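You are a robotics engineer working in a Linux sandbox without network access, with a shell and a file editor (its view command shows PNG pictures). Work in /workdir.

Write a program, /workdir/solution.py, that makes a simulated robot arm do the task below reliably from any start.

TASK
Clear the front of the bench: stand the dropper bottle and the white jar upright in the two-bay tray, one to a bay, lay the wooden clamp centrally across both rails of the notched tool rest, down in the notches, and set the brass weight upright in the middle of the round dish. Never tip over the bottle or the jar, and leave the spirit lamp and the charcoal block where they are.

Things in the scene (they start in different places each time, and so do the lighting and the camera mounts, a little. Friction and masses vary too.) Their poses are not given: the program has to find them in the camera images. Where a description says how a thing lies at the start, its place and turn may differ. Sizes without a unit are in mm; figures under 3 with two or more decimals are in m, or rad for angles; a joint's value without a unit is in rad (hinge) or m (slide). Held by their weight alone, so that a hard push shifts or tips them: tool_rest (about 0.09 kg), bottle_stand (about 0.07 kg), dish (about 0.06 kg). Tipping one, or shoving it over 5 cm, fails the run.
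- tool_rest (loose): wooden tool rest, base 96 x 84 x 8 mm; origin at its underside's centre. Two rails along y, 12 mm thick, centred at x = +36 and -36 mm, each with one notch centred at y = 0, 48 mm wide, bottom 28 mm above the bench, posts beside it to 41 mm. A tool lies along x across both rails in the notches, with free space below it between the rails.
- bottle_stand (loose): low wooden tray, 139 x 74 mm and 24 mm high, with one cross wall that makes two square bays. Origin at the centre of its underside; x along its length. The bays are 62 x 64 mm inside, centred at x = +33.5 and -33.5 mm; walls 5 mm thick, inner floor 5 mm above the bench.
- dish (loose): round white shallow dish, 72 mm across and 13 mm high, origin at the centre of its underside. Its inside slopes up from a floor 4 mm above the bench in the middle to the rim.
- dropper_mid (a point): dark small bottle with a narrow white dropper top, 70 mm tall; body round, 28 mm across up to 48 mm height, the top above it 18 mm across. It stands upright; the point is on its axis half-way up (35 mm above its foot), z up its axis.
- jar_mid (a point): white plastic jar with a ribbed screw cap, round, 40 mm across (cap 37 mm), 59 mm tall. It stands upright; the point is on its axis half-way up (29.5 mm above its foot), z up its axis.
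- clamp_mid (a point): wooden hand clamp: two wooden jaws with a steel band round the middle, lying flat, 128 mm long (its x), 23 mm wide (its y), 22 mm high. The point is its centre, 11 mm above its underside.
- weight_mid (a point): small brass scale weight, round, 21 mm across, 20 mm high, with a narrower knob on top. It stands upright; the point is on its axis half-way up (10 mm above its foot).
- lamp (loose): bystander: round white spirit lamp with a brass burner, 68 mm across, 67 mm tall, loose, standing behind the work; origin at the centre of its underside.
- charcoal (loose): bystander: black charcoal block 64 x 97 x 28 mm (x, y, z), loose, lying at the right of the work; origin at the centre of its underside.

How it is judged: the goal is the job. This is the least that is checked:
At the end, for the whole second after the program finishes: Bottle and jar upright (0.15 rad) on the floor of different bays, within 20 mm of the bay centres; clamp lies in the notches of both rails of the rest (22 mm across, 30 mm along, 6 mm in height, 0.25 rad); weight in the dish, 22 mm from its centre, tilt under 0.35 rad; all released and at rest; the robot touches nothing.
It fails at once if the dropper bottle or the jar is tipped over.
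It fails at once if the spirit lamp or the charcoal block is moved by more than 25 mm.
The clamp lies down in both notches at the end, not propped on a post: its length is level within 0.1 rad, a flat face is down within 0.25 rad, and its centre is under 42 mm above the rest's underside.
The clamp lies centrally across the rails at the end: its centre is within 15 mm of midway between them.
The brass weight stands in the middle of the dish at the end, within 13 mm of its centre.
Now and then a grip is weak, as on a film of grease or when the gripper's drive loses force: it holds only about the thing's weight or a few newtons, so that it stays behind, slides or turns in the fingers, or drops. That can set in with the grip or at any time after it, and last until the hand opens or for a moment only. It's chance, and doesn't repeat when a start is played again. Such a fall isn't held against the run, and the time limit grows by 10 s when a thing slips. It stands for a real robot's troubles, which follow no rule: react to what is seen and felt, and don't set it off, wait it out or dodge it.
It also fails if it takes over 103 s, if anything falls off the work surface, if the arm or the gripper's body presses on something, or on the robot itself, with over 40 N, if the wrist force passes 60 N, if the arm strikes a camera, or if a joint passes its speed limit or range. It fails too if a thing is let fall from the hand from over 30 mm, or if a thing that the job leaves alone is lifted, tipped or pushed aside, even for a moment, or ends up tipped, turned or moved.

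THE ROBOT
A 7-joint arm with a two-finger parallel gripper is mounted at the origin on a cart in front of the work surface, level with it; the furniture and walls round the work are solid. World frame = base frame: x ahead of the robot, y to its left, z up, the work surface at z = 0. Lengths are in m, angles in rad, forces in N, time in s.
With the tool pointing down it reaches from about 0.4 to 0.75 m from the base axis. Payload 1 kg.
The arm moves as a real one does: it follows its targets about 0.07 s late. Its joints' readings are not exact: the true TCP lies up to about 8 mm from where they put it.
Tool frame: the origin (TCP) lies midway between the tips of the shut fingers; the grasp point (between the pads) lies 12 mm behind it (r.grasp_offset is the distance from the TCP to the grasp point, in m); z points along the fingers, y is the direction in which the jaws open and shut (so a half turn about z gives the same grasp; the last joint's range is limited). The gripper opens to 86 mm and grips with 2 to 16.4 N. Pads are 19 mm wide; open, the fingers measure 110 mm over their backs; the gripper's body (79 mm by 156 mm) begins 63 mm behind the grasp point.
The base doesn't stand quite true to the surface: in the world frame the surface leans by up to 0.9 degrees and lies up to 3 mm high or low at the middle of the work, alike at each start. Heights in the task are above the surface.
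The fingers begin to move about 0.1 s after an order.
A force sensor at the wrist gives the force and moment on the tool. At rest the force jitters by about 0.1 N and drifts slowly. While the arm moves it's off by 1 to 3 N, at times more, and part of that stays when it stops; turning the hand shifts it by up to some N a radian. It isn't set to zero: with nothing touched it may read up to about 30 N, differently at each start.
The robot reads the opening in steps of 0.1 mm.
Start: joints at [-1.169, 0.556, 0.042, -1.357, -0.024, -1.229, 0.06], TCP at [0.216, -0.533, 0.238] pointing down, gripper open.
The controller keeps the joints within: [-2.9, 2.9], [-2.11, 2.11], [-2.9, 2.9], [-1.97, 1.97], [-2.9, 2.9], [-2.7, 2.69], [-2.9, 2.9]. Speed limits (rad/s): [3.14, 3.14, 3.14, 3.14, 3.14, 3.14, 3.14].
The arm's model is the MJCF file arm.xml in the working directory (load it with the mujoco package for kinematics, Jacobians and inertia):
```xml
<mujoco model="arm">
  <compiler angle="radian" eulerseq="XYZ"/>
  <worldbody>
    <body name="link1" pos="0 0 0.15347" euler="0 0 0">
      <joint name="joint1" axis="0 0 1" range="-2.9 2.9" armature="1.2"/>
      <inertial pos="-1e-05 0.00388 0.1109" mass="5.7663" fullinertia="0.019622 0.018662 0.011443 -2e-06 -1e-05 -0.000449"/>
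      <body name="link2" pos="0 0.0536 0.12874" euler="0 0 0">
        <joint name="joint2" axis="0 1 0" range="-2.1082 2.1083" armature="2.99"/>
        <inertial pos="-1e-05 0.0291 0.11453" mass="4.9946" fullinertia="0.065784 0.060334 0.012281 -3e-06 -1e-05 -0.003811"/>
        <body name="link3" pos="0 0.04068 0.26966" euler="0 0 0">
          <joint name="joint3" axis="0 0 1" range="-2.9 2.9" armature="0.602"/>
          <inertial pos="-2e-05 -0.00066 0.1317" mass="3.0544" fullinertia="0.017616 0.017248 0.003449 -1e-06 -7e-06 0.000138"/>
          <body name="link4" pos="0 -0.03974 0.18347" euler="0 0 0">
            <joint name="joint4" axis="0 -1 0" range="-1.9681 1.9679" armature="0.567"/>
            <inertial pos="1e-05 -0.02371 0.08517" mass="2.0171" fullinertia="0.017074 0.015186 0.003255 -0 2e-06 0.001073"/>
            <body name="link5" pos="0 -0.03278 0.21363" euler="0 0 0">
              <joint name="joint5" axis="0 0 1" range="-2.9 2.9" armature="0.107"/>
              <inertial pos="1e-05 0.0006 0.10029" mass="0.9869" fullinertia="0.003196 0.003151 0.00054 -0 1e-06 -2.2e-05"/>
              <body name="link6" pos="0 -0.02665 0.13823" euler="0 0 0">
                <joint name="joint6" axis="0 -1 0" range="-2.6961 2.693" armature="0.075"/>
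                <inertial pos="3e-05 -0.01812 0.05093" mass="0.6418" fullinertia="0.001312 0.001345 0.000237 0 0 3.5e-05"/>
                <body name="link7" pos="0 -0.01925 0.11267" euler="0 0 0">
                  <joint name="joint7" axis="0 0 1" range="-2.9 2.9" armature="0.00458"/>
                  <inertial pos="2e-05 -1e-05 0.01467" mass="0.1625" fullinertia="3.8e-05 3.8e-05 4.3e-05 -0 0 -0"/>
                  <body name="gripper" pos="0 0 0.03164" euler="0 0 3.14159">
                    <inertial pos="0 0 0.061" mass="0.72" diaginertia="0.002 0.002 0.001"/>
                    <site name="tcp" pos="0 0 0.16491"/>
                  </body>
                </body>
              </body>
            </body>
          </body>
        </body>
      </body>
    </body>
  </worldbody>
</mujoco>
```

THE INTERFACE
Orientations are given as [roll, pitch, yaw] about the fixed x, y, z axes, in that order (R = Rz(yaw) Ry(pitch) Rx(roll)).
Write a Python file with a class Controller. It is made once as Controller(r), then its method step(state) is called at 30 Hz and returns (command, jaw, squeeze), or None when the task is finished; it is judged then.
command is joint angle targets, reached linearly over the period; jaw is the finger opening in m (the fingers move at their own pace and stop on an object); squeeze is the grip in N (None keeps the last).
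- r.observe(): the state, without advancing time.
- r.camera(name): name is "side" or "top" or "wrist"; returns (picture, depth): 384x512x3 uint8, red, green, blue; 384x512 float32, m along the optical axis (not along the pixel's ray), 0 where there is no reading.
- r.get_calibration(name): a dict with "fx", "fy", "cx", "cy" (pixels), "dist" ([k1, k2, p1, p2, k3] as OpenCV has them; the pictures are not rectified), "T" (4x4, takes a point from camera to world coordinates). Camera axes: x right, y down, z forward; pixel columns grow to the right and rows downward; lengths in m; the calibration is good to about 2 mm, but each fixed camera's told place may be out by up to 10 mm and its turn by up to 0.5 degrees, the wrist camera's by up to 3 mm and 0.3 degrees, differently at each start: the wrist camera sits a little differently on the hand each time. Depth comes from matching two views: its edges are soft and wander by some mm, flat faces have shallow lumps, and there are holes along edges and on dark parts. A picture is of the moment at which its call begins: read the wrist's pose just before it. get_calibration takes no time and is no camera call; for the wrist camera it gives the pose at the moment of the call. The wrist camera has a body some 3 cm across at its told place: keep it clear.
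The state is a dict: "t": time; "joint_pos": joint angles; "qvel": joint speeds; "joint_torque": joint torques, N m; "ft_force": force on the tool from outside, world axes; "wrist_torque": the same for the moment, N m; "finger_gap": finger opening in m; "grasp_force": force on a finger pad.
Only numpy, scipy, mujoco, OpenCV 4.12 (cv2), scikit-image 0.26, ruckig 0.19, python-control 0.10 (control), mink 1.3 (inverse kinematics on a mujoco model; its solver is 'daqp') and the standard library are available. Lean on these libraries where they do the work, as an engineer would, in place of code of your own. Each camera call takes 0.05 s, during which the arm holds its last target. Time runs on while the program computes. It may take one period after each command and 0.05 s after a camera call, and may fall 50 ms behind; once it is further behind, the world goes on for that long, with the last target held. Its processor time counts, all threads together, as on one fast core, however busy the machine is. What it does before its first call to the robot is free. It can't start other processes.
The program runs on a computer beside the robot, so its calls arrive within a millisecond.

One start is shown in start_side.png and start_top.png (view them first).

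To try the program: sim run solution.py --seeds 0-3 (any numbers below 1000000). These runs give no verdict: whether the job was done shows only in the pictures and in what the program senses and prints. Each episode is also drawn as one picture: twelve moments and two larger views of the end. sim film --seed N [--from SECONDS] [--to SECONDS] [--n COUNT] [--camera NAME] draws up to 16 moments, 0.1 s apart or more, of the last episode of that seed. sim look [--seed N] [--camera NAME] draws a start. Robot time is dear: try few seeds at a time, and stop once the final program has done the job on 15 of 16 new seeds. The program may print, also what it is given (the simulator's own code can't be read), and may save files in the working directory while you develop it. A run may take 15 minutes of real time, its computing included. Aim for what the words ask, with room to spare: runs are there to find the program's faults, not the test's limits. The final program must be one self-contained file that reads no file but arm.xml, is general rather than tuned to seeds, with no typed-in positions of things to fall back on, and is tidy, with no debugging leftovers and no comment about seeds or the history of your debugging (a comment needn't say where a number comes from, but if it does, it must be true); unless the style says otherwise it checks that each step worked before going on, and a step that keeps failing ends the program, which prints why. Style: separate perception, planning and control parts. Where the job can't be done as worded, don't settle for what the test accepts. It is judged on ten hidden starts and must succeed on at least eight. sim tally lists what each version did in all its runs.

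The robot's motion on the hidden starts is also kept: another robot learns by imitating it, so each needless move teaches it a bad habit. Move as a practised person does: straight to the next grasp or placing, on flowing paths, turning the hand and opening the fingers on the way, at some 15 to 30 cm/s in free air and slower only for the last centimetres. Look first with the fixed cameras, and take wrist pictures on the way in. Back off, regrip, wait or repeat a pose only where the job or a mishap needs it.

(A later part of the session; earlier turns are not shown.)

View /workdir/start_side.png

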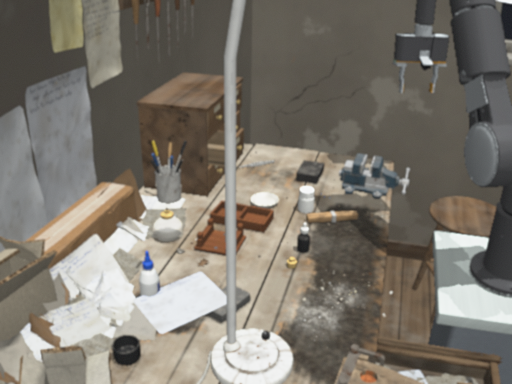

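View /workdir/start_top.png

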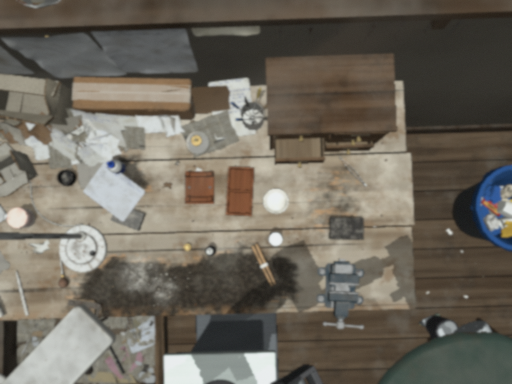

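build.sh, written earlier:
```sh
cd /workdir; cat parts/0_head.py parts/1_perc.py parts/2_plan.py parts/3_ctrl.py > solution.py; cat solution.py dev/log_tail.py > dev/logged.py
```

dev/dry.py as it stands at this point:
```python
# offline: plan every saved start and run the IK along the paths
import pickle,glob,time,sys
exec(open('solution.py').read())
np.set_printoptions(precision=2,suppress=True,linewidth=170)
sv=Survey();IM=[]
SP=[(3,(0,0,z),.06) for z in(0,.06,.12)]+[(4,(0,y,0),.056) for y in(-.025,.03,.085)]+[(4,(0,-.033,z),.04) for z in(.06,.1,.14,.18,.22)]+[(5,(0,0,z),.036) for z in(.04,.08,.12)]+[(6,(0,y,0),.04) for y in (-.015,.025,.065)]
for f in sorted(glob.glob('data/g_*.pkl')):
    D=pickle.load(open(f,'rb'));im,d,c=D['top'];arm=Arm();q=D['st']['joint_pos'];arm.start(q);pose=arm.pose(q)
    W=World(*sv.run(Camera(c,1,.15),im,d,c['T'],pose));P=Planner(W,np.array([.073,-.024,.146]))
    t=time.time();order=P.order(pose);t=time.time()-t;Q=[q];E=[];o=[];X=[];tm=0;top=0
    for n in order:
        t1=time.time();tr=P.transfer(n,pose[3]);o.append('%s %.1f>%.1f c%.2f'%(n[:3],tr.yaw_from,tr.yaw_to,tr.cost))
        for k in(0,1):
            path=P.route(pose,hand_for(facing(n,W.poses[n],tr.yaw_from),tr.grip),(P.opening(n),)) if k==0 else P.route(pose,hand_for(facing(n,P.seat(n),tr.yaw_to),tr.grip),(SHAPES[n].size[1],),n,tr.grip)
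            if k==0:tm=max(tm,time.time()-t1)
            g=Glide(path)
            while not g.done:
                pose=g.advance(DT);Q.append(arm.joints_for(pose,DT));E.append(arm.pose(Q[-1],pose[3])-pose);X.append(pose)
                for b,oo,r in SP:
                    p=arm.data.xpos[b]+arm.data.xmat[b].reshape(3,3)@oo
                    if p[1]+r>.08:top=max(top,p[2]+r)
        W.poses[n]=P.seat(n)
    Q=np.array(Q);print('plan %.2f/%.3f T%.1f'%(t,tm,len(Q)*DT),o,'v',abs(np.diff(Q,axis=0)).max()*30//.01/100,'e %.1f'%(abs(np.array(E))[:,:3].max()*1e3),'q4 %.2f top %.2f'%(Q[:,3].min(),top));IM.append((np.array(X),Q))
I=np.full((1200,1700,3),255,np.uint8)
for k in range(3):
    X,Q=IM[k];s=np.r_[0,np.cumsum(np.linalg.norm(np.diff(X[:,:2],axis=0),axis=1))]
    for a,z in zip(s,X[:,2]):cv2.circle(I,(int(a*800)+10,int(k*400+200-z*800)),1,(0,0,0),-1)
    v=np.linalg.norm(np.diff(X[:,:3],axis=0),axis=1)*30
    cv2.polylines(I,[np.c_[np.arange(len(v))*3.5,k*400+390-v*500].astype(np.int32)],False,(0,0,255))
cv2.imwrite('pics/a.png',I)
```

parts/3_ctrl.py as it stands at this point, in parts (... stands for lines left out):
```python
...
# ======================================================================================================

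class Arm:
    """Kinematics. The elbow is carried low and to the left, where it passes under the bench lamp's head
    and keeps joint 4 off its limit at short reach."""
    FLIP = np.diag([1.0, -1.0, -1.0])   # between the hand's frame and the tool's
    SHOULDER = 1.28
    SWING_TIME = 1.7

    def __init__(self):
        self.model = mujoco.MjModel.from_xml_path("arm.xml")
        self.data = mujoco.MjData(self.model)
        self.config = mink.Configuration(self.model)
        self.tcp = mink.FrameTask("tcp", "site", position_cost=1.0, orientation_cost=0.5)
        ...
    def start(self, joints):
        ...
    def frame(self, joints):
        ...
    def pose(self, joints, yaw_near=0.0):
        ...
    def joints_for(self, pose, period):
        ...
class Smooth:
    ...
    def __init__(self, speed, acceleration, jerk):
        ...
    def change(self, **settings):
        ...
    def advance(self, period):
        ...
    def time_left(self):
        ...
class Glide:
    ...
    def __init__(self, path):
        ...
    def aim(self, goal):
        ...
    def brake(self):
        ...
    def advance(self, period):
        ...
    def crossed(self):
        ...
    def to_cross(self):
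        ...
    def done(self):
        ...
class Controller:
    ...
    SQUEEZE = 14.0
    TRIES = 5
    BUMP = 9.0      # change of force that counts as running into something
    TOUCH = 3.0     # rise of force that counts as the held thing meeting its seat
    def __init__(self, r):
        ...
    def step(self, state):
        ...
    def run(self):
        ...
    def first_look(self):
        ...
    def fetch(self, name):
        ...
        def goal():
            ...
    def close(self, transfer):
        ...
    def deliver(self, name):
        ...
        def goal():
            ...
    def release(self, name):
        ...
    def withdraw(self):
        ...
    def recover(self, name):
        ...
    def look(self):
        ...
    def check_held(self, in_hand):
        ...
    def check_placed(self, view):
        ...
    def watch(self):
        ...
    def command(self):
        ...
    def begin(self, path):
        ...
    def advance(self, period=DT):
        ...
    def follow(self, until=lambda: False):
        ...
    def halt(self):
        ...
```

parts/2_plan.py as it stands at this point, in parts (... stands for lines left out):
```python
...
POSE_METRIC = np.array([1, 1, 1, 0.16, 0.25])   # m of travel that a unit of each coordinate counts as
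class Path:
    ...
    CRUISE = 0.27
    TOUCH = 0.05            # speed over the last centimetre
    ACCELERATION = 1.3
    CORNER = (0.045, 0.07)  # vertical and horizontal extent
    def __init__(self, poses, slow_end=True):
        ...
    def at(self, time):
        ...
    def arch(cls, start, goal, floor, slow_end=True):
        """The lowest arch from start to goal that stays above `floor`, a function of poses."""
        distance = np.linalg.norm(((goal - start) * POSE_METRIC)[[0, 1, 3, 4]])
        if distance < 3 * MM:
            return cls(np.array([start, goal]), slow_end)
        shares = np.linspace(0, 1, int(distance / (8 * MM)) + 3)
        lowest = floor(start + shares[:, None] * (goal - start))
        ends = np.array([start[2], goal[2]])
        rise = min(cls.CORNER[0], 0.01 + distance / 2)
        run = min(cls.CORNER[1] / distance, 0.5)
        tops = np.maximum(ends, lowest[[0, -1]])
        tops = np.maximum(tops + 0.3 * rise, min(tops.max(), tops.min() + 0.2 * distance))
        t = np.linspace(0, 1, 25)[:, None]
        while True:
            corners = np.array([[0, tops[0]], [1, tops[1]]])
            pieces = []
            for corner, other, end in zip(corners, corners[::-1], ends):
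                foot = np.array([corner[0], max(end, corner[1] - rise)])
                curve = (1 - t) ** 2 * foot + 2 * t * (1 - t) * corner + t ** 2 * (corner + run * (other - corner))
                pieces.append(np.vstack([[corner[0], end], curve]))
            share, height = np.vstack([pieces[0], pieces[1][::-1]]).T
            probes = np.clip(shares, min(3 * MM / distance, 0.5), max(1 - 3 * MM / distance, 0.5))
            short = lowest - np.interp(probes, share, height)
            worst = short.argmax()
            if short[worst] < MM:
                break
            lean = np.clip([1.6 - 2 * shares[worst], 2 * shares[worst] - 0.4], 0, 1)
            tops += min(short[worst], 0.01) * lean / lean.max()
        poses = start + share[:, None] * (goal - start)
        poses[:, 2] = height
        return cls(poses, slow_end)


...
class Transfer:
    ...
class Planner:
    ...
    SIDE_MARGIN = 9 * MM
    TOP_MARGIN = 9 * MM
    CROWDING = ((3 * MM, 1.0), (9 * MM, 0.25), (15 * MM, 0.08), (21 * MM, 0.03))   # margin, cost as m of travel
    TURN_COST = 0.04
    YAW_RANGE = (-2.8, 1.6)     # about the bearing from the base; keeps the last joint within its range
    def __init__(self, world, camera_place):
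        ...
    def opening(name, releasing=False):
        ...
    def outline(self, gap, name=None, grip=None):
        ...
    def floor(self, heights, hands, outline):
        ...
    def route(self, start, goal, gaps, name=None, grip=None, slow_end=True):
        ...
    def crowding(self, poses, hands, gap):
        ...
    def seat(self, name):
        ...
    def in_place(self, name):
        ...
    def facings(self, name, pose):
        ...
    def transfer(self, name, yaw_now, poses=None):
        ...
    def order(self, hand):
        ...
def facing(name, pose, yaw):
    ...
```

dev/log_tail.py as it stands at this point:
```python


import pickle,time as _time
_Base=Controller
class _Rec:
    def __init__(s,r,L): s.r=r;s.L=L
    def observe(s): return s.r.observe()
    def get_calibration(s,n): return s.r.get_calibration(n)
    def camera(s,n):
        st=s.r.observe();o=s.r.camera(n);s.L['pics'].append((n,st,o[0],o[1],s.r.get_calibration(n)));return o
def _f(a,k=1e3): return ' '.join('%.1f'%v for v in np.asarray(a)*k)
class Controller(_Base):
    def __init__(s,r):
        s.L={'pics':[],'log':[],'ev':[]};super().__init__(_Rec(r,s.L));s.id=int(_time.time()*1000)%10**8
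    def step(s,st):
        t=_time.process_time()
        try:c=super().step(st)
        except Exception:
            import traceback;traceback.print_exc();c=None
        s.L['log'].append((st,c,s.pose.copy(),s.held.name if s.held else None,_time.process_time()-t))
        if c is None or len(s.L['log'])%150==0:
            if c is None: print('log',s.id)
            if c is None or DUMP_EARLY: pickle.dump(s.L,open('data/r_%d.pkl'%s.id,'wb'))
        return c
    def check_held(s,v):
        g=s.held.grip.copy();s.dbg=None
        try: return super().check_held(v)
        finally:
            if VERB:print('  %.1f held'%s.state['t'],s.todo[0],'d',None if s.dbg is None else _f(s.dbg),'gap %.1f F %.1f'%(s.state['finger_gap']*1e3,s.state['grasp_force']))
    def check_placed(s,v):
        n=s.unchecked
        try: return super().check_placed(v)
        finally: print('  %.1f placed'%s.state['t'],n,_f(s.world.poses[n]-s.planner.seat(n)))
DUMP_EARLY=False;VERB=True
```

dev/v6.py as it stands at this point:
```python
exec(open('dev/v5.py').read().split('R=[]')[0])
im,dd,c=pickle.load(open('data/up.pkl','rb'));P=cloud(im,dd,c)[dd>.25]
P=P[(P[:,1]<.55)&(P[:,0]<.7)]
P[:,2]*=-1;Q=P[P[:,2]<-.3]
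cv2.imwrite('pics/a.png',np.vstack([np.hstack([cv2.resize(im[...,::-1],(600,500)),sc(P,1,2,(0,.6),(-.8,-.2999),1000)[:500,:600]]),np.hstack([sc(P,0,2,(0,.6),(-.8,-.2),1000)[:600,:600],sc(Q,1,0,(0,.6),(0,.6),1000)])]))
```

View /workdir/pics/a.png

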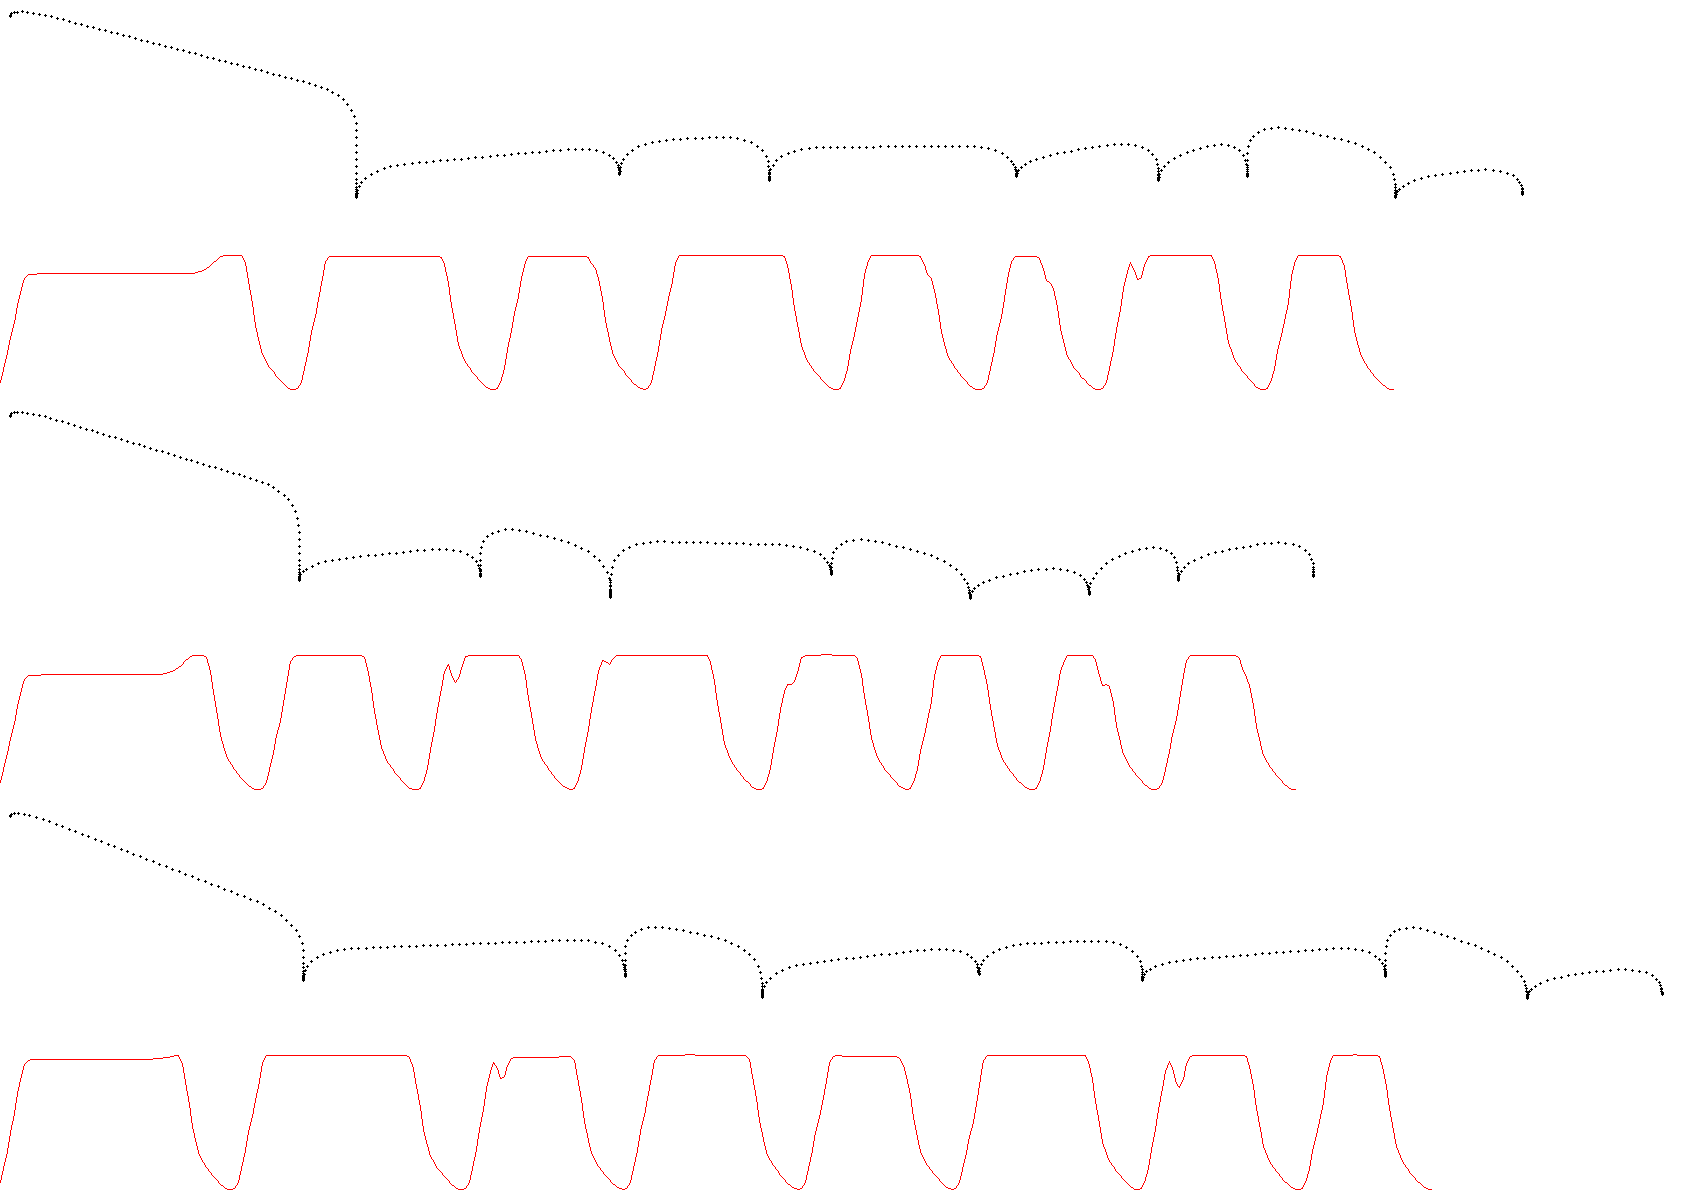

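```bash
cd /workdir; sed -i 's/SWING_TIME = 1.7/SWING_TIME = 1.4/' parts/3_ctrl.py; sed -i 's/tops + 0.3 \* rise/tops + 0.55 * rise/' parts/2_plan.py; sh dev/build.sh
python - <<'E'
s=open('/workdir/dev/dry.py').read()
s=s.replace("if p[1]+r>.08:top=max(top,p[2]+r)","l=p-[.255,.215,0];top=min(top,box((l[1]-l[0])*.7071,(l[0]+l[1])*.7071,l[2],.27,.085,.58,.62)-r)").replace("top=0","top=9")
open('/workdir/dev/dry.py','w').write(s)
E
OMP_NUM_THREADS=1 python dev/dry.py | sed 's/\[.*\]//' | head -20; sim run dev/logged.py --seeds 0-1
```

```text
plan 0.07/0.009 T13.5  v 2.27 e 0.0 q4 -1.67 top 0.05
plan 0.03/0.009 T12.5  v 2.32 e 0.0 q4 -1.77 top 0.05
plan 0.05/0.009 T13.9  v 2.13 e 0.0 q4 -1.75 top 0.05
plan 0.18/0.010 T12.6  v 2.16 e 0.0 q4 -1.65 top 0.05
plan 0.03/0.009 T12.9  v 2.32 e 0.0 q4 -1.75 top 0.05
plan 0.03/0.010 T13.8  v 2.27 e 0.0 q4 -1.79 top 0.05
plan 0.03/0.010 T15.0  v 2.31 e 0.0 q4 -1.75 top 0.05
plan 0.04/0.010 T13.3  v 2.34 e 0.0 q4 -1.74 top 0.05
plan 0.07/0.010 T13.3  v 2.16 e 0.0 q4 -1.68 top 0.05
plan 0.06/0.009 T12.1  v 2.29 e 0.0 q4 -1.77 top 0.05
plan 0.03/0.010 T12.9  v 2.4 e 0.0 q4 -1.77 top 0.05
plan 0.05/0.010 T14.1  v 2.25 e 0.0 q4 -1.78 top 0.05
plan 0.04/0.009 T13.8  v 2.34 e 0.0 q4 -1.78 top 0.05
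plan 0.06/0.010 T13.5  v 2.21 e 0.0 q4 -1.75 top 0.05
plan 0.03/0.009 T13.2  v 2.31 e 0.0 q4 -1.76 top 0.05
plan 0.03/0.009 T13.4  v 2.17 e 0.0 q4 -1.78 top 0.05
plan 0.05/0.009 T13.8  v 2.31 e 0.0 q4 -1.75 top 0.05
plan 0.04/0.009 T11.8  v 2.24 e 0.0 q4 -1.76 top 0.05
plan 0.04/0.009 T13.9  v 2.27 e 0.0 q4 -1.74 top 0.05
plan 0.13/0.009 T12.9  v 2.18 e 0.0 q4 -1.70 top 0.05
seed 0: ran (15.4 s, 0.17 s of it while the program computed)
  peaks (forces smoothed over 0.04 s; joint_speed as a share of its limit): {'wrist_N': 11.08, 'joint_speed': 0.67}
  printed:
      3.3 held jar d 1.8 -0.1 1.2 0.0 -16.7 gap 39.4 F 14.0
      4.7 held jar d 1.8 -0.1 1.2 0.0 -17.2 gap 39.4 F 14.0
      5.9 placed jar 1.4 0.4 1.4 -460.3 0.0
      8.1 held clamp d 0.2 -0.7 -1.1 0.0 -3.3 gap 22.9 F 14.0
      9.0 held clamp d 0.2 -0.4 -1.1 0.0 -3.6 gap 22.9 F 14.0
      10.4 placed clamp 1.0 1.4 -2.1 -46.3 -11.6
      12.4 held bottle d 0.3 -0.2 -2.0 0.0 -13.5 gap 27.7 F 14.0
      13.4 held bottle d 0.3 -0.1 -1.8 0.0 -13.5 gap 27.7 F 14.0
    14.1 s: the hand ran into something
    Stopped: no recovery.
    log 14437074
seed 1: ran (10.95 s, 0.2 s of it while the program computed)
  peaks (forces smoothed over 0.04 s; joint_speed as a share of its limit): {'wrist_N': 12.64, 'joint_speed': 0.71}
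  printed:
      3.9 held clamp d 0.8 0.6 -1.1 0.0 -1.9 gap 22.9 F 14.0
      5.0 held clamp d 0.9 0.6 -1.0 0.0 -1.4 gap 22.9 F 14.0
      6.1 placed clamp -1.3 0.8 -2.2 -23.9 -7.6
      8.0 held bottle d -0.6 -0.1 -2.0 0.0 -0.9 gap 27.7 F 14.0
      9.0 held bottle d -0.5 -0.3 -2.2 0.0 -1.5 gap 27.7 F 14.0
    9.6 s: the hand ran into something
    Stopped: no recovery.
    log 14437081
seed 0 drawn, picture: /workdir/pics/film_24_0.png
seed 1 drawn, picture: /workdir/pics/film_24_1.png
2 run
```

View /workdir/pics/film_24_0.png

```bash
cd /workdir; cat > dev/pl.py <<'E'
import pickle,sys
exec(open('solution.py').read())
np.set_printoptions(precision=1,suppress=True,linewidth=190)
L=pickle.load(open('data/r_%s.pkl'%sys.argv[1],'rb'));arm=Arm();log=L['log']
t=np.array([l[0]['t'] for l in log]);X=np.array([arm.pose(l[0]['joint_pos'],l[2][3]) for l in log]);C=np.array([l[2] for l in log]);F=np.array([l[0]['ft_force'] for l in log])
V=[]
for l in log:
    q=l[0]['joint_pos'];V.append(np.linalg.norm(arm.frame(q+1e-4*l[0]['qvel'])[:3,3]-arm.frame(q)[:3,3])*1e4)
if len(sys.argv)>2:
  for i,l in enumerate(log):
    if float(sys.argv[2])<=t[i]<=float(sys.argv[3]):print('%.2f'%t[i],X[i]*1e3,(X[i]-C[i])*1e3,'v%.0f'%(V[i]*1e3),F[i]-np.median(F,0),'gap %.1f F %.1f'%(l[0]['finger_gap']*1e3,l[0]['grasp_force']),l[1] and '%.0f'%(l[1][1]*1e3),l[3],'cpu %.0f'%(l[4]*1e3))
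I=np.full((1100,1900,3),255,np.uint8);k=1880/t[-1]
def P(y,y0,s,c):
    cv2.line(I,(0,y0),(1900,y0),(200,200,200));cv2.polylines(I,[np.c_[t*k,y0-np.array(y)*s].astype(np.int32)],False,c)
for s in range(int(t[-1])+1):cv2.line(I,(int(s*k),0),(int(s*k),1100),(230,230,230));cv2.putText(I,str(s),(int(s*k),12),0,.4,(0,0,0))
for p in L['pics']:cv2.line(I,(int(p[1]['t']*k),20),(int(p[1]['t']*k),330),(0,200,200))
P(V,330,1000,(0,0,255));P(X[:,2],600,1000,(0,0,0));P([l[0]['finger_gap'] for l in log],720,1000,(0,128,0));P([l[0]['grasp_force'] for l in log],720,4,(255,0,0))
for j,c in enumerate([(0,0,255),(0,160,0),(255,0,0)]):P(F[:,j]-np.median(F[:,j]),950,12,c)
cv2.imwrite('pics/a.png',I)
E
python dev/pl.py 14437074 12.9 14.3;python dev/pl.py 14437074 2.3 3.3;python dev/pl.py 14437074 4.9 5.7
```

View /workdir/pics/a.png

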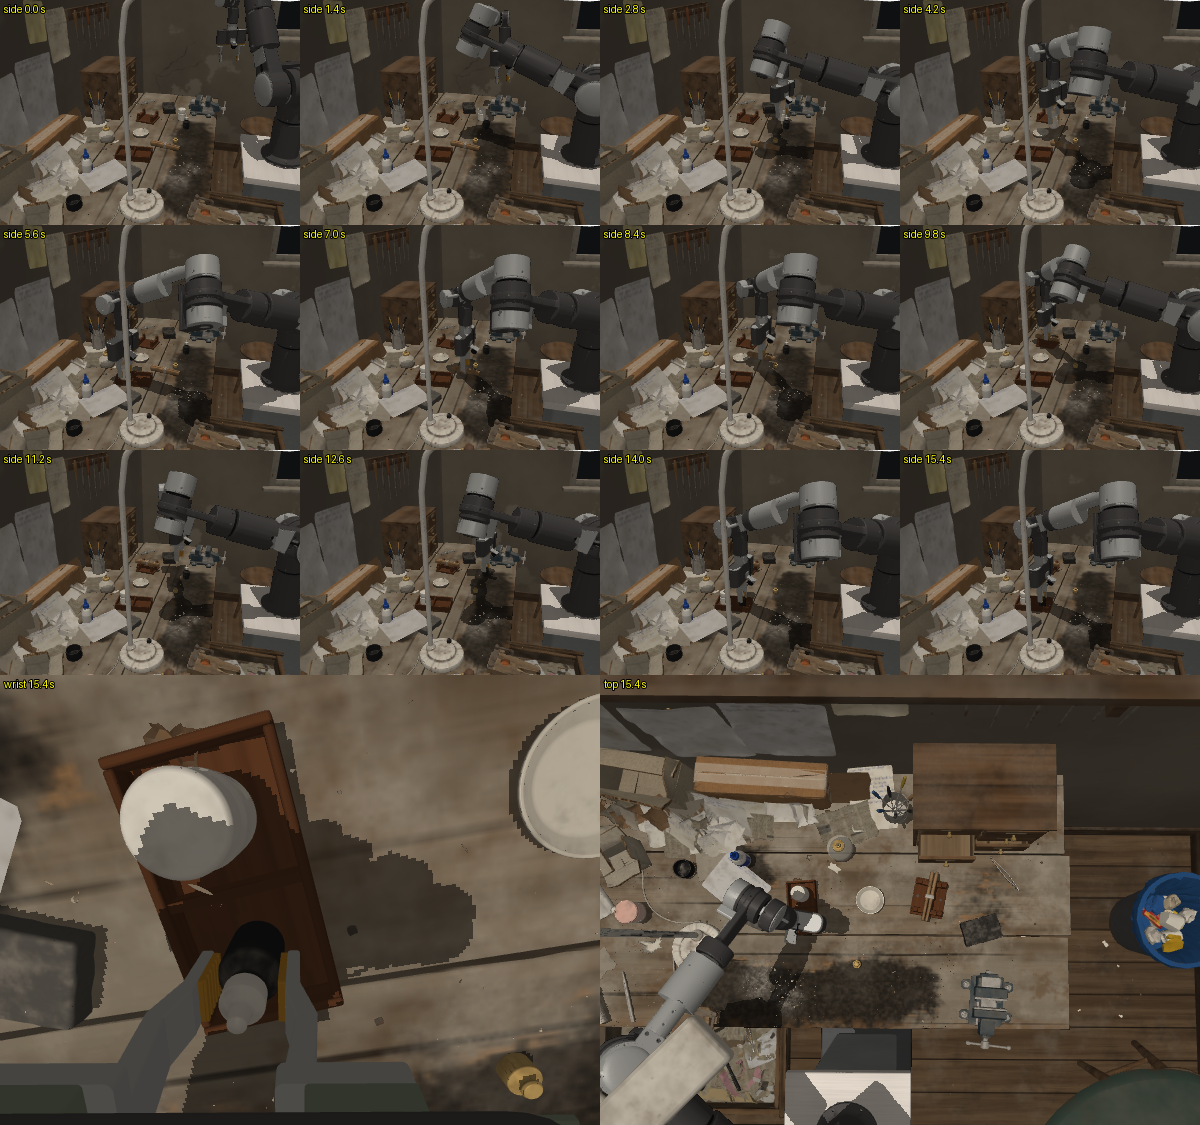

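```text
12.92 [ 437.5  -69.9   57.1 -238.9    1. ] [-13.9 -24.7  -2.4 -15.6   1. ] v274 [-0.4 -0.6 -1. ] gap 27.7 F 14.0 0 bottle cpu 0
12.95 [ 441.8  -61.9   57.9 -235.7    0. ] [-13.7 -24.7  -1.9 -15.3   0. ] v270 [-0.3 -0.5  0. ] gap 27.7 F 14.0 0 bottle cpu 0
12.98 [ 446.2  -54.4   59.  -232.9   -1.5] [-13.4 -25.2  -1.1 -15.2  -1.5] v258 [-0.3 -0.4  0.2] gap 27.7 F 14.0 0 bottle cpu 0
13.02 [ 450.5  -47.1   59.9 -230.5   -2.7] [-13.2 -25.9  -0.5 -15.6  -2.7] v251 [ 0.3 -1.3 -0.3] gap 27.7 F 14.0 0 bottle cpu 1
13.05 [ 454.6  -39.6   60.3 -228.3   -3. ] [-13.2 -26.4  -0.4 -16.1  -3. ] v262 [-0.1 -0.8  0.3] gap 27.7 F 14.0 0 bottle cpu 0
13.08 [ 458.5  -31.7   60.5 -226.    -2.5] [-13.4 -26.5  -0.5 -16.6  -2.5] v268 [ 0.5 -0.1  0.1] gap 27.7 F 14.0 0 bottle cpu 0
13.12 [ 462.6  -23.7   60.6 -223.3   -2.2] [-13.4 -26.5  -0.7 -16.7  -2.2] v271 [-1.   0.2  0. ] gap 27.7 F 14.0 0 bottle cpu 0
13.15 [ 466.7  -15.6   60.9 -220.3   -2.2] [-13.4 -26.4  -0.7 -16.5  -2.2] v273 [ 0.4 -0.4 -0.4] gap 27.7 F 14.0 0 bottle cpu 0
13.18 [ 471.    -7.5   61.3 -217.3   -2.3] [-13.3 -26.3  -0.6 -16.2  -2.3] v271 [-0.3  0.2  0.2] gap 27.7 F 14.0 0 bottle cpu 0
13.22 [ 475.1    0.4   61.5 -214.4   -2.4] [-13.2 -26.3  -0.6 -16.   -2.4] v269 [-0.4 -0.3  0.3] gap 27.7 F 14.0 0 bottle cpu 0
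13.25 [ 479.2    8.4   61.8 -211.7   -2.2] [-13.2 -26.3  -0.7 -16.1  -2.2] v267 [-0.3  0.1 -0.4] gap 27.7 F 14.0 0 bottle cpu 0
13.28 [ 483.3   16.3   62.  -209.1   -2. ] [-13.2 -26.4  -0.8 -16.3  -2. ] v265 [-0.6 -0.2 -0.9] gap 27.7 F 14.0 0 bottle cpu 1
13.32 [ 487.4   24.2   62.3 -206.4   -2. ] [-13.2 -26.5  -0.8 -16.4  -2. ] v267 [-0.3 -0.6 -0.1] gap 27.7 F 14.0 0 bottle cpu 0
13.35 [ 491.5   32.1   62.6 -203.7   -2. ] [-13.2 -26.6  -0.7 -16.4  -2. ] v268 [ 0.5 -0.3  0.1] gap 27.7 F 14.0 0 bottle cpu 1
13.38 [ 495.6   40.    62.8 -200.9   -1.9] [-13.2 -26.7  -0.3 -16.4  -1.9] v269 [-0.1 -0.3 -0.6] gap 27.7 F 14.0 0 bottle cpu 0
13.42 [ 499.8   48.    63.  -198.1   -1.8] [-13.1 -26.7   0.6 -16.4  -1.8] v268 [0.  0.4 0. ] gap 27.7 F 14.0 0 bottle cpu 0
13.45 [ 503.9   55.9   63.1 -195.3   -1.9] [-13.  -26.7   2.1 -16.3  -1.9] v268 [-0.5  0.6  1.1] gap 27.7 F 14.0 0 bottle cpu 21
13.53 [ 513.2   75.2   62.1 -179.5   -3.6] [ -7.8 -15.7   3.3  -3.2  -3.6] v175 [ 1.9  3.7 -1. ] gap 27.7 F 14.0 0 bottle cpu 0
13.57 [ 513.2   78.9   61.6 -182.1    0.6] [-11.5 -20.1   6.   -8.4   0.6] v69 [-1.5  1.1 -0.2] gap 27.7 F 14.0 0 bottle cpu 0
13.60 [ 514.3   80.8   60.7 -188.2    4.1] [-13.7 -25.1   9.6 -16.6   4.1] v116 [-3.1 -1.2  0.3] gap 27.7 F 14.0 0 bottle cpu 0
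13.63 [ 518.8   83.9   58.9 -191.4    0.8] [-11.4 -26.6  12.8 -21.4   0.8] v224 [-1.2 -2.9  0.4] gap 27.7 F 14.0 0 bottle cpu 0
13.67 [ 523.8   90.3   55.7 -189.2   -2.1] [ -7.9 -22.9  14.3 -20.1  -2.1] v299 [ 1.  -2.1  1.1] gap 27.7 F 14.0 0 bottle cpu 0
13.70 [ 527.2   99.5   51.2 -182.1   -1.8] [ -5.3 -15.2  13.5 -13.5  -1.8] v338 [ 0.5 -0.5  0.2] gap 27.7 F 14.0 0 bottle cpu 0
13.73 [ 529.2  108.7   45.8 -173.2   -0.1] [-3.6 -6.7 11.  -4.9 -0.1] v303 [0.  1.9 0.1] gap 27.7 F 14.0 0 bottle cpu 0
13.77 [ 530.2  115.5   40.5 -167.     2. ] [-2.8 -0.4  8.   1.2  2. ] v208 [-0.1  2.8 -0.1] gap 27.7 F 14.0 0 bottle cpu 0
13.80 [ 530.5  118.2   36.2 -165.5    3.9] [-2.7  2.1  5.4  2.6  3.9] v112 [-0.5  2.  -0.7] gap 27.7 F 14.0 0 bottle cpu 0
13.83 [ 530.6  117.2   33.2 -168.2    4.6] [-2.6  1.   4.  -0.1  4.6] v98 [-1.1  0.9 -1.1] gap 27.7 F 14.0 0 bottle cpu 0
13.87 [ 531.   114.3   31.5 -171.6    3.5] [-2.2 -1.9  3.4 -3.6  3.5] v97 [-1.4 -0.5 -0.5] gap 27.7 F 14.0 0 bottle cpu 0
13.90 [ 532.   112.3   30.4 -173.2    1.1] [-1.3 -4.   3.2 -5.1  1.1] v50 [-0.8 -1.9  0. ] gap 27.7 F 14.0 0 bottle cpu 0
13.93 [ 532.7  112.6   29.4 -172.5   -0.4] [-0.6 -3.7  2.8 -4.5 -0.4] v56 [-0.4 -1.5  0.1] gap 27.7 F 14.0 0 bottle cpu 0
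13.97 [ 532.7  114.5   28.1 -170.2    0. ] [-0.6 -1.8  1.8 -2.2  0. ] v77 [-0.7 -0.3  0.6] gap 27.7 F 14.0 0 bottle cpu 0
14.00 [ 532.9  115.1   27.9 -166.6   -1.1] [-0.4 -1.2  1.9  1.4 -1.1] v18 [-0.1 -0.7  6.2] gap 27.7 F 14.0 0 bottle cpu 0
14.03 [ 532.9  115.7   27.9 -165.8   -1.4] [-0.4 -0.6  1.9  2.2 -1.4] v2 [-0.9 -0.   6. ] gap 27.7 F 14.0 0 bottle cpu 0
14.07 [ 533.   115.6   27.9 -166.4   -0.7] [-0.3 -0.8  1.9  1.6 -0.7] v7 [-1.2  1.  10. ] gap 27.7 F 14.0 0 bottle cpu 0
14.10 [ 533.1  115.4   27.8 -167.6   -0.3] [-0.1 -0.9  1.8  0.4 -0.3] v3 [-1.3  1.8 10.4] gap 27.7 F 14.0 None bottle cpu 0
2.30 [ 429.7 -237.4   46.6 -518.     1.9] [ 2.5  2.8 13.1  5.6  1.9] v211 [ 1.6  2.9 -0.2] gap 62.0 F 0.0 62 None cpu 0
2.33 [ 429.1 -238.2   40.1 -519.2    1.9] [1.9 2.1 9.4 4.4 1.9] v189 [ 1.4  1.7 -0.6] gap 62.0 F 0.0 62 None cpu 1
2.37 [ 427.6 -239.5   34.6 -522.     3.1] [0.3 0.8 6.2 1.6 3.1] v153 [-0.3 -0.2 -1.2] gap 62.0 F 0.0 62 None cpu 0
2.40 [ 426.5 -239.9   30.5 -524.     4.3] [-0.8  0.4  3.9 -0.4  4.3] v101 [-0.4  0.  -1.3] gap 62.0 F 0.0 62 None cpu 0
2.43 [ 426.5 -239.8   27.9 -524.     4.2] [-0.8  0.5  2.7 -0.4  4.2] v64 [-0.1  0.3 -0.6] gap 62.0 F 0.0 62 None cpu 1
2.47 [ 427.1 -239.5   26.1 -522.3    3.1] [-0.1  0.8  2.   1.3  3.1] v53 [0.4 0.6 0.1] gap 62.0 F 0.0 62 None cpu 0
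2.50 [ 427.8 -239.1   24.5 -520.5    2.4] [0.5 1.2 1.3 3.1 2.4] v48 [ 0.6  0.4 -0. ] gap 62.0 F 0.0 62 None cpu 0
2.53 [ 428.  -238.9   23.  -519.8    2.5] [0.7 1.4 0.4 3.8 2.5] v42 [0.  0.6 0.4] gap 62.0 F 0.0 62 None cpu 0
2.57 [ 427.7 -239.    21.8 -520.1    3. ] [ 0.4  1.3 -0.5  3.5  3. ] v35 [0.8 0.5 0.1] gap 62.0 F 0.0 62 None cpu 0
2.60 [ 427.2 -239.4   21.  -521.1    3.3] [-0.1  0.8 -1.2  2.5  3.3] v26 [ 0.4  0.4 -0.1] gap 62.0 F 0.0 62 None cpu 0
2.63 [ 426.7 -239.9   20.6 -522.     3.4] [-0.5  0.4 -1.5  1.6  3.4] v17 [0.4 0.3 0.1] gap 62.0 F 0.0 62 None cpu 0
2.67 [ 426.5 -240.2   20.4 -522.5    3.4] [-0.8  0.1 -1.7  1.1  3.4] v9 [0.4 0.3 0.1] gap 62.0 F 0.0 62 None cpu 0
2.70 [ 426.4 -240.3   20.3 -522.7    3.5] [-0.9  0.  -1.9  0.9  3.5] v4 [ 0.5  0.5 -0. ] gap 62.0 F 0.0 0 None cpu 0
2.73 [ 426.4 -240.1   20.2 -522.6    3.6] [-0.8  0.1 -2.   1.   3.6] v5 [ 0.5  0.5 -0.1] gap 62.0 F 0.0 0 None cpu 0
2.77 [ 426.5 -240.1   20.1 -522.4    3.6] [-0.8  0.2 -2.   1.2  3.6] v3 [ 0.6  0.7 -0.1] gap 62.0 F 0.0 0 None cpu 0
2.80 [ 426.6 -240.    20.2 -522.4    3.4] [-0.7  0.3 -1.9  1.2  3.4] v8 [ 0.7  0.4 -0.2] gap 62.0 F 0.0 0 None cpu 0
2.83 [ 426.7 -240.    20.6 -522.6    2.9] [-0.6  0.3 -1.6  1.   2.9] v14 [0.6 0.6 0.2] gap 59.9 F 0.0 0 None cpu 0
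2.87 [ 426.8 -240.2   20.9 -522.8    2.2] [-0.5  0.1 -1.2  0.8  2.2] v11 [0.3 0.1 0.3] gap 55.9 F 0.0 0 None cpu 0
2.90 [ 426.8 -240.3   21.2 -523.     1.7] [-0.4 -0.  -0.9  0.6  1.7] v7 [0.7 0.2 0.3] gap 50.7 F 0.0 0 None cpu 0
2.93 [ 426.9 -240.3   21.4 -523.2    1.4] [-0.3  0.  -0.8  0.4  1.4] v4 [0.7 0.5 0.1] gap 45.2 F 0.0 0 None cpu 0
2.97 [ 427.  -240.3   21.6 -523.3    1.2] [-0.3 -0.  -0.6  0.3  1.2] v6 [0.5 0.4 0.5] gap 39.4 F 5.0 0 None cpu 0
3.00 [ 427.  -240.2   21.6 -523.4    1. ] [-0.2  0.1 -0.6  0.2  1. ] v4 [ 0.6  0.2 -0.4] gap 39.4 F 14.0 0 jar cpu 2
3.03 [ 427.1 -240.2   21.7 -523.4    0.8] [-0.2  0.1 -1.1  0.2  0.8] v3 [ 0.7  0.4 -0.5] gap 39.4 F 14.0 0 jar cpu 0
3.07 [ 427.1 -240.2   21.8 -523.4    0.7] [-0.2  0.  -2.4  0.2  0.7] v3 [ 0.7  0.5 -0.4] gap 39.4 F 14.0 0 jar cpu 0
3.10 [ 427.2 -240.2   21.9 -523.5    0.5] [-0.2 -0.1 -5.   0.1  0.5] v5 [ 0.8  0.7 -0.4] gap 39.4 F 14.0 0 jar cpu 1
3.13 [ 427.2 -240.2   22.  -523.5    0.3] [-0.3 -0.5 -8.9 -0.1  0.3] v6 [ 0.7  0.1 -0.7] gap 39.4 F 14.0 0 jar cpu 0
3.17 [ 427.1 -239.3   22.3 -523.8    2.3] [ -0.9  -0.6 -13.9  -0.9   2.3] v55 [ 1.   0.  -1.7] gap 39.4 F 14.0 0 jar cpu 0
3.20 [ 426.1 -237.9   23.7 -526.1    6.6] [ -2.9  -1.2 -18.6  -4.    6.6] v90 [ 0.9  0.9 -2.2] gap 39.4 F 14.0 0 jar cpu 0
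3.23 [ 424.2 -237.7   27.2 -529.1    9.7] [ -6.5  -4.7 -21.5  -8.6   9.7] v150 [ 0.6  0.2 -2.5] gap 39.4 F 14.0 0 jar cpu 0
3.27 [ 422.8 -237.9   32.8 -532.9   10.6] [-10.5 -10.3 -21.9 -14.8  10.6] v193 [-0.2 -0.1 -1. ] gap 39.4 F 14.0 0 jar cpu 20
4.90 [ 595.3  105.4   58.6 -382.2   -2.5] [ -4.6 -14.5  18.  -15.1  -2.5] v304 [ 1.3 -0.6  0.8] gap 39.4 F 14.0 0 jar cpu 0
4.93 [ 596.7  112.2   51.3 -376.6    0.5] [-3.5 -8.4 14.3 -9.8  0.5] v291 [ 1.4  2.  -0.3] gap 39.4 F 14.0 0 jar cpu 0
4.97 [ 597.1  117.6   44.4 -372.4    3.9] [-3.2 -3.3 10.1 -5.8  3.9] v225 [ 0.8  2.1 -1.1] gap 39.4 F 14.0 0 jar cpu 0
5.00 [ 597.1  120.4   39.1 -370.8    6.4] [-3.3 -0.7  6.9 -4.2  6.4] v137 [ 0.4  1.9 -1.9] gap 39.4 F 14.0 0 jar cpu 0
5.03 [ 597.2  120.5   35.7 -371.     6.9] [-3.2 -0.6  5.1 -4.5  6.9] v83 [-0.2  1.  -1.6] gap 39.4 F 14.0 0 jar cpu 0
5.07 [ 598.2  119.3   33.7 -371.7    4.5] [-2.3 -1.8  4.5 -5.2  4.5] v73 [-0.  -0.3 -1.4] gap 39.4 F 14.0 0 jar cpu 1
5.10 [ 599.4  118.3   32.4 -371.6    0.9] [-1.1 -2.9  4.3 -5.1  0.9] v47 [-0.1 -0.6 -0.7] gap 39.4 F 14.0 0 jar cpu 0
5.13 [ 600.   118.4   31.2 -370.6   -0.6] [-0.5 -2.8  3.9 -4.1 -0.6] v45 [-0.2 -0.9 -0.5] gap 39.4 F 14.0 0 jar cpu 0
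5.17 [ 600.   119.6   29.9 -368.8   -0.3] [-0.4 -1.6  3.  -2.3 -0.3] v64 [-0.4 -1.1 -0.4] gap 39.4 F 14.0 0 jar cpu 0
5.20 [ 600.   121.3   28.5 -366.6    0.3] [-0.5  0.1  1.9 -0.1  0.3] v64 [-0.  -0.1 -0.8] gap 39.4 F 14.0 0 jar cpu 1
5.23 [ 599.9  122.7   27.4 -364.9    0.9] [-0.5  1.5  0.9  1.6  0.9] v41 [ 0.2  0.5 -0.6] gap 39.4 F 14.0 0 jar cpu 0
5.27 [ 600.   123.2   26.8 -364.2    1.1] [-0.5  2.   0.4  2.3  1.1] v9 [ 0.1  0.5 -0.6] gap 39.4 F 14.0 0 jar cpu 0
5.30 [ 600.2  122.7   26.6 -364.4    0.5] [-0.3  1.5  0.2  2.1  0.5] v26 [ 0.3  0.6 -0.7] gap 39.4 F 14.0 0 jar cpu 0
5.33 [ 600.4  121.8   26.7 -365.2   -0.4] [-0.   0.6  0.3  1.3 -0.4] v31 [ 0.1  0.2 -0.6] gap 39.4 F 14.0 52 None cpu 0
5.37 [ 600.6  121.    26.8 -365.9   -0.9] [ 0.1 -0.2  0.4  0.6 -0.9] v16 [ 0.1 -0.1 -0.1] gap 39.4 F 14.0 52 None cpu 0
5.40 [ 600.6  120.8   26.8 -366.2   -0.9] [ 0.1 -0.4  0.4  0.3 -0.9] v5 [-0.1  0.1 -0.3] gap 39.4 F 14.0 52 None cpu 0
5.43 [ 600.6  121.1   26.7 -365.9   -0.8] [ 0.1 -0.1  0.3  0.6 -0.8] v12 [ 0.1  0.1 -0.3] gap 39.4 F 14.0 52 None cpu 0
5.47 [ 600.5  121.4   26.7 -365.4   -0.7] [ 0.1  0.2  0.2  1.2 -0.7] v11 [-0.2  0.3  0.3] gap 41.4 F 0.0 52 None cpu 7
5.50 [ 600.6  121.7   26.8 -365.    -0.8] [ 0.1  0.5 -0.2  1.5 -0.8] v8 [-0.2  0.2 -0. ] gap 45.5 F 0.0 52 None cpu 0
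5.53 [ 600.7  121.7   26.9 -364.9   -1. ] [ 0.2  0.5 -1.5  1.6 -1. ] v6 [0.1 0.3 0.2] gap 48.8 F 0.0 52 None cpu 0
5.57 [ 600.7  121.5   26.9 -365.2   -1.1] [ 0.2  0.3 -4.2  1.3 -1.1] v10 [-0.   0.   0.3] gap 50.4 F 0.0 52 None cpu 0
5.60 [ 600.6  121.1   26.8 -365.7   -0.8] [ 0.1 -0.1 -8.4  0.8 -0.8] v11 [ 0.1 -0.1  0.1] gap 51.3 F 0.0 52 None cpu 0
5.63 [ 599.7  121.3   26.9 -366.4    2.5] [ -0.8   0.1 -13.7   0.1   2.5] v51 [ 0.2  0.4 -0.6] gap 51.6 F 0.0 52 None cpu 0
5.67 [ 597.9  121.5   28.1 -369.9    7.8] [ -2.5   0.3 -19.2  -3.4   7.8] v82 [ 0.8  0.7 -0.9] gap 51.8 F 0.0 52 None cpu 0
5.70 [ 596.4  120.9   31.2 -372.5   11.8] [ -4.   -0.2 -24.   -6.   11.8] v135 [-0.7  0.2 -1.7] gap 51.9 F 0.0 52 None cpu 0
```

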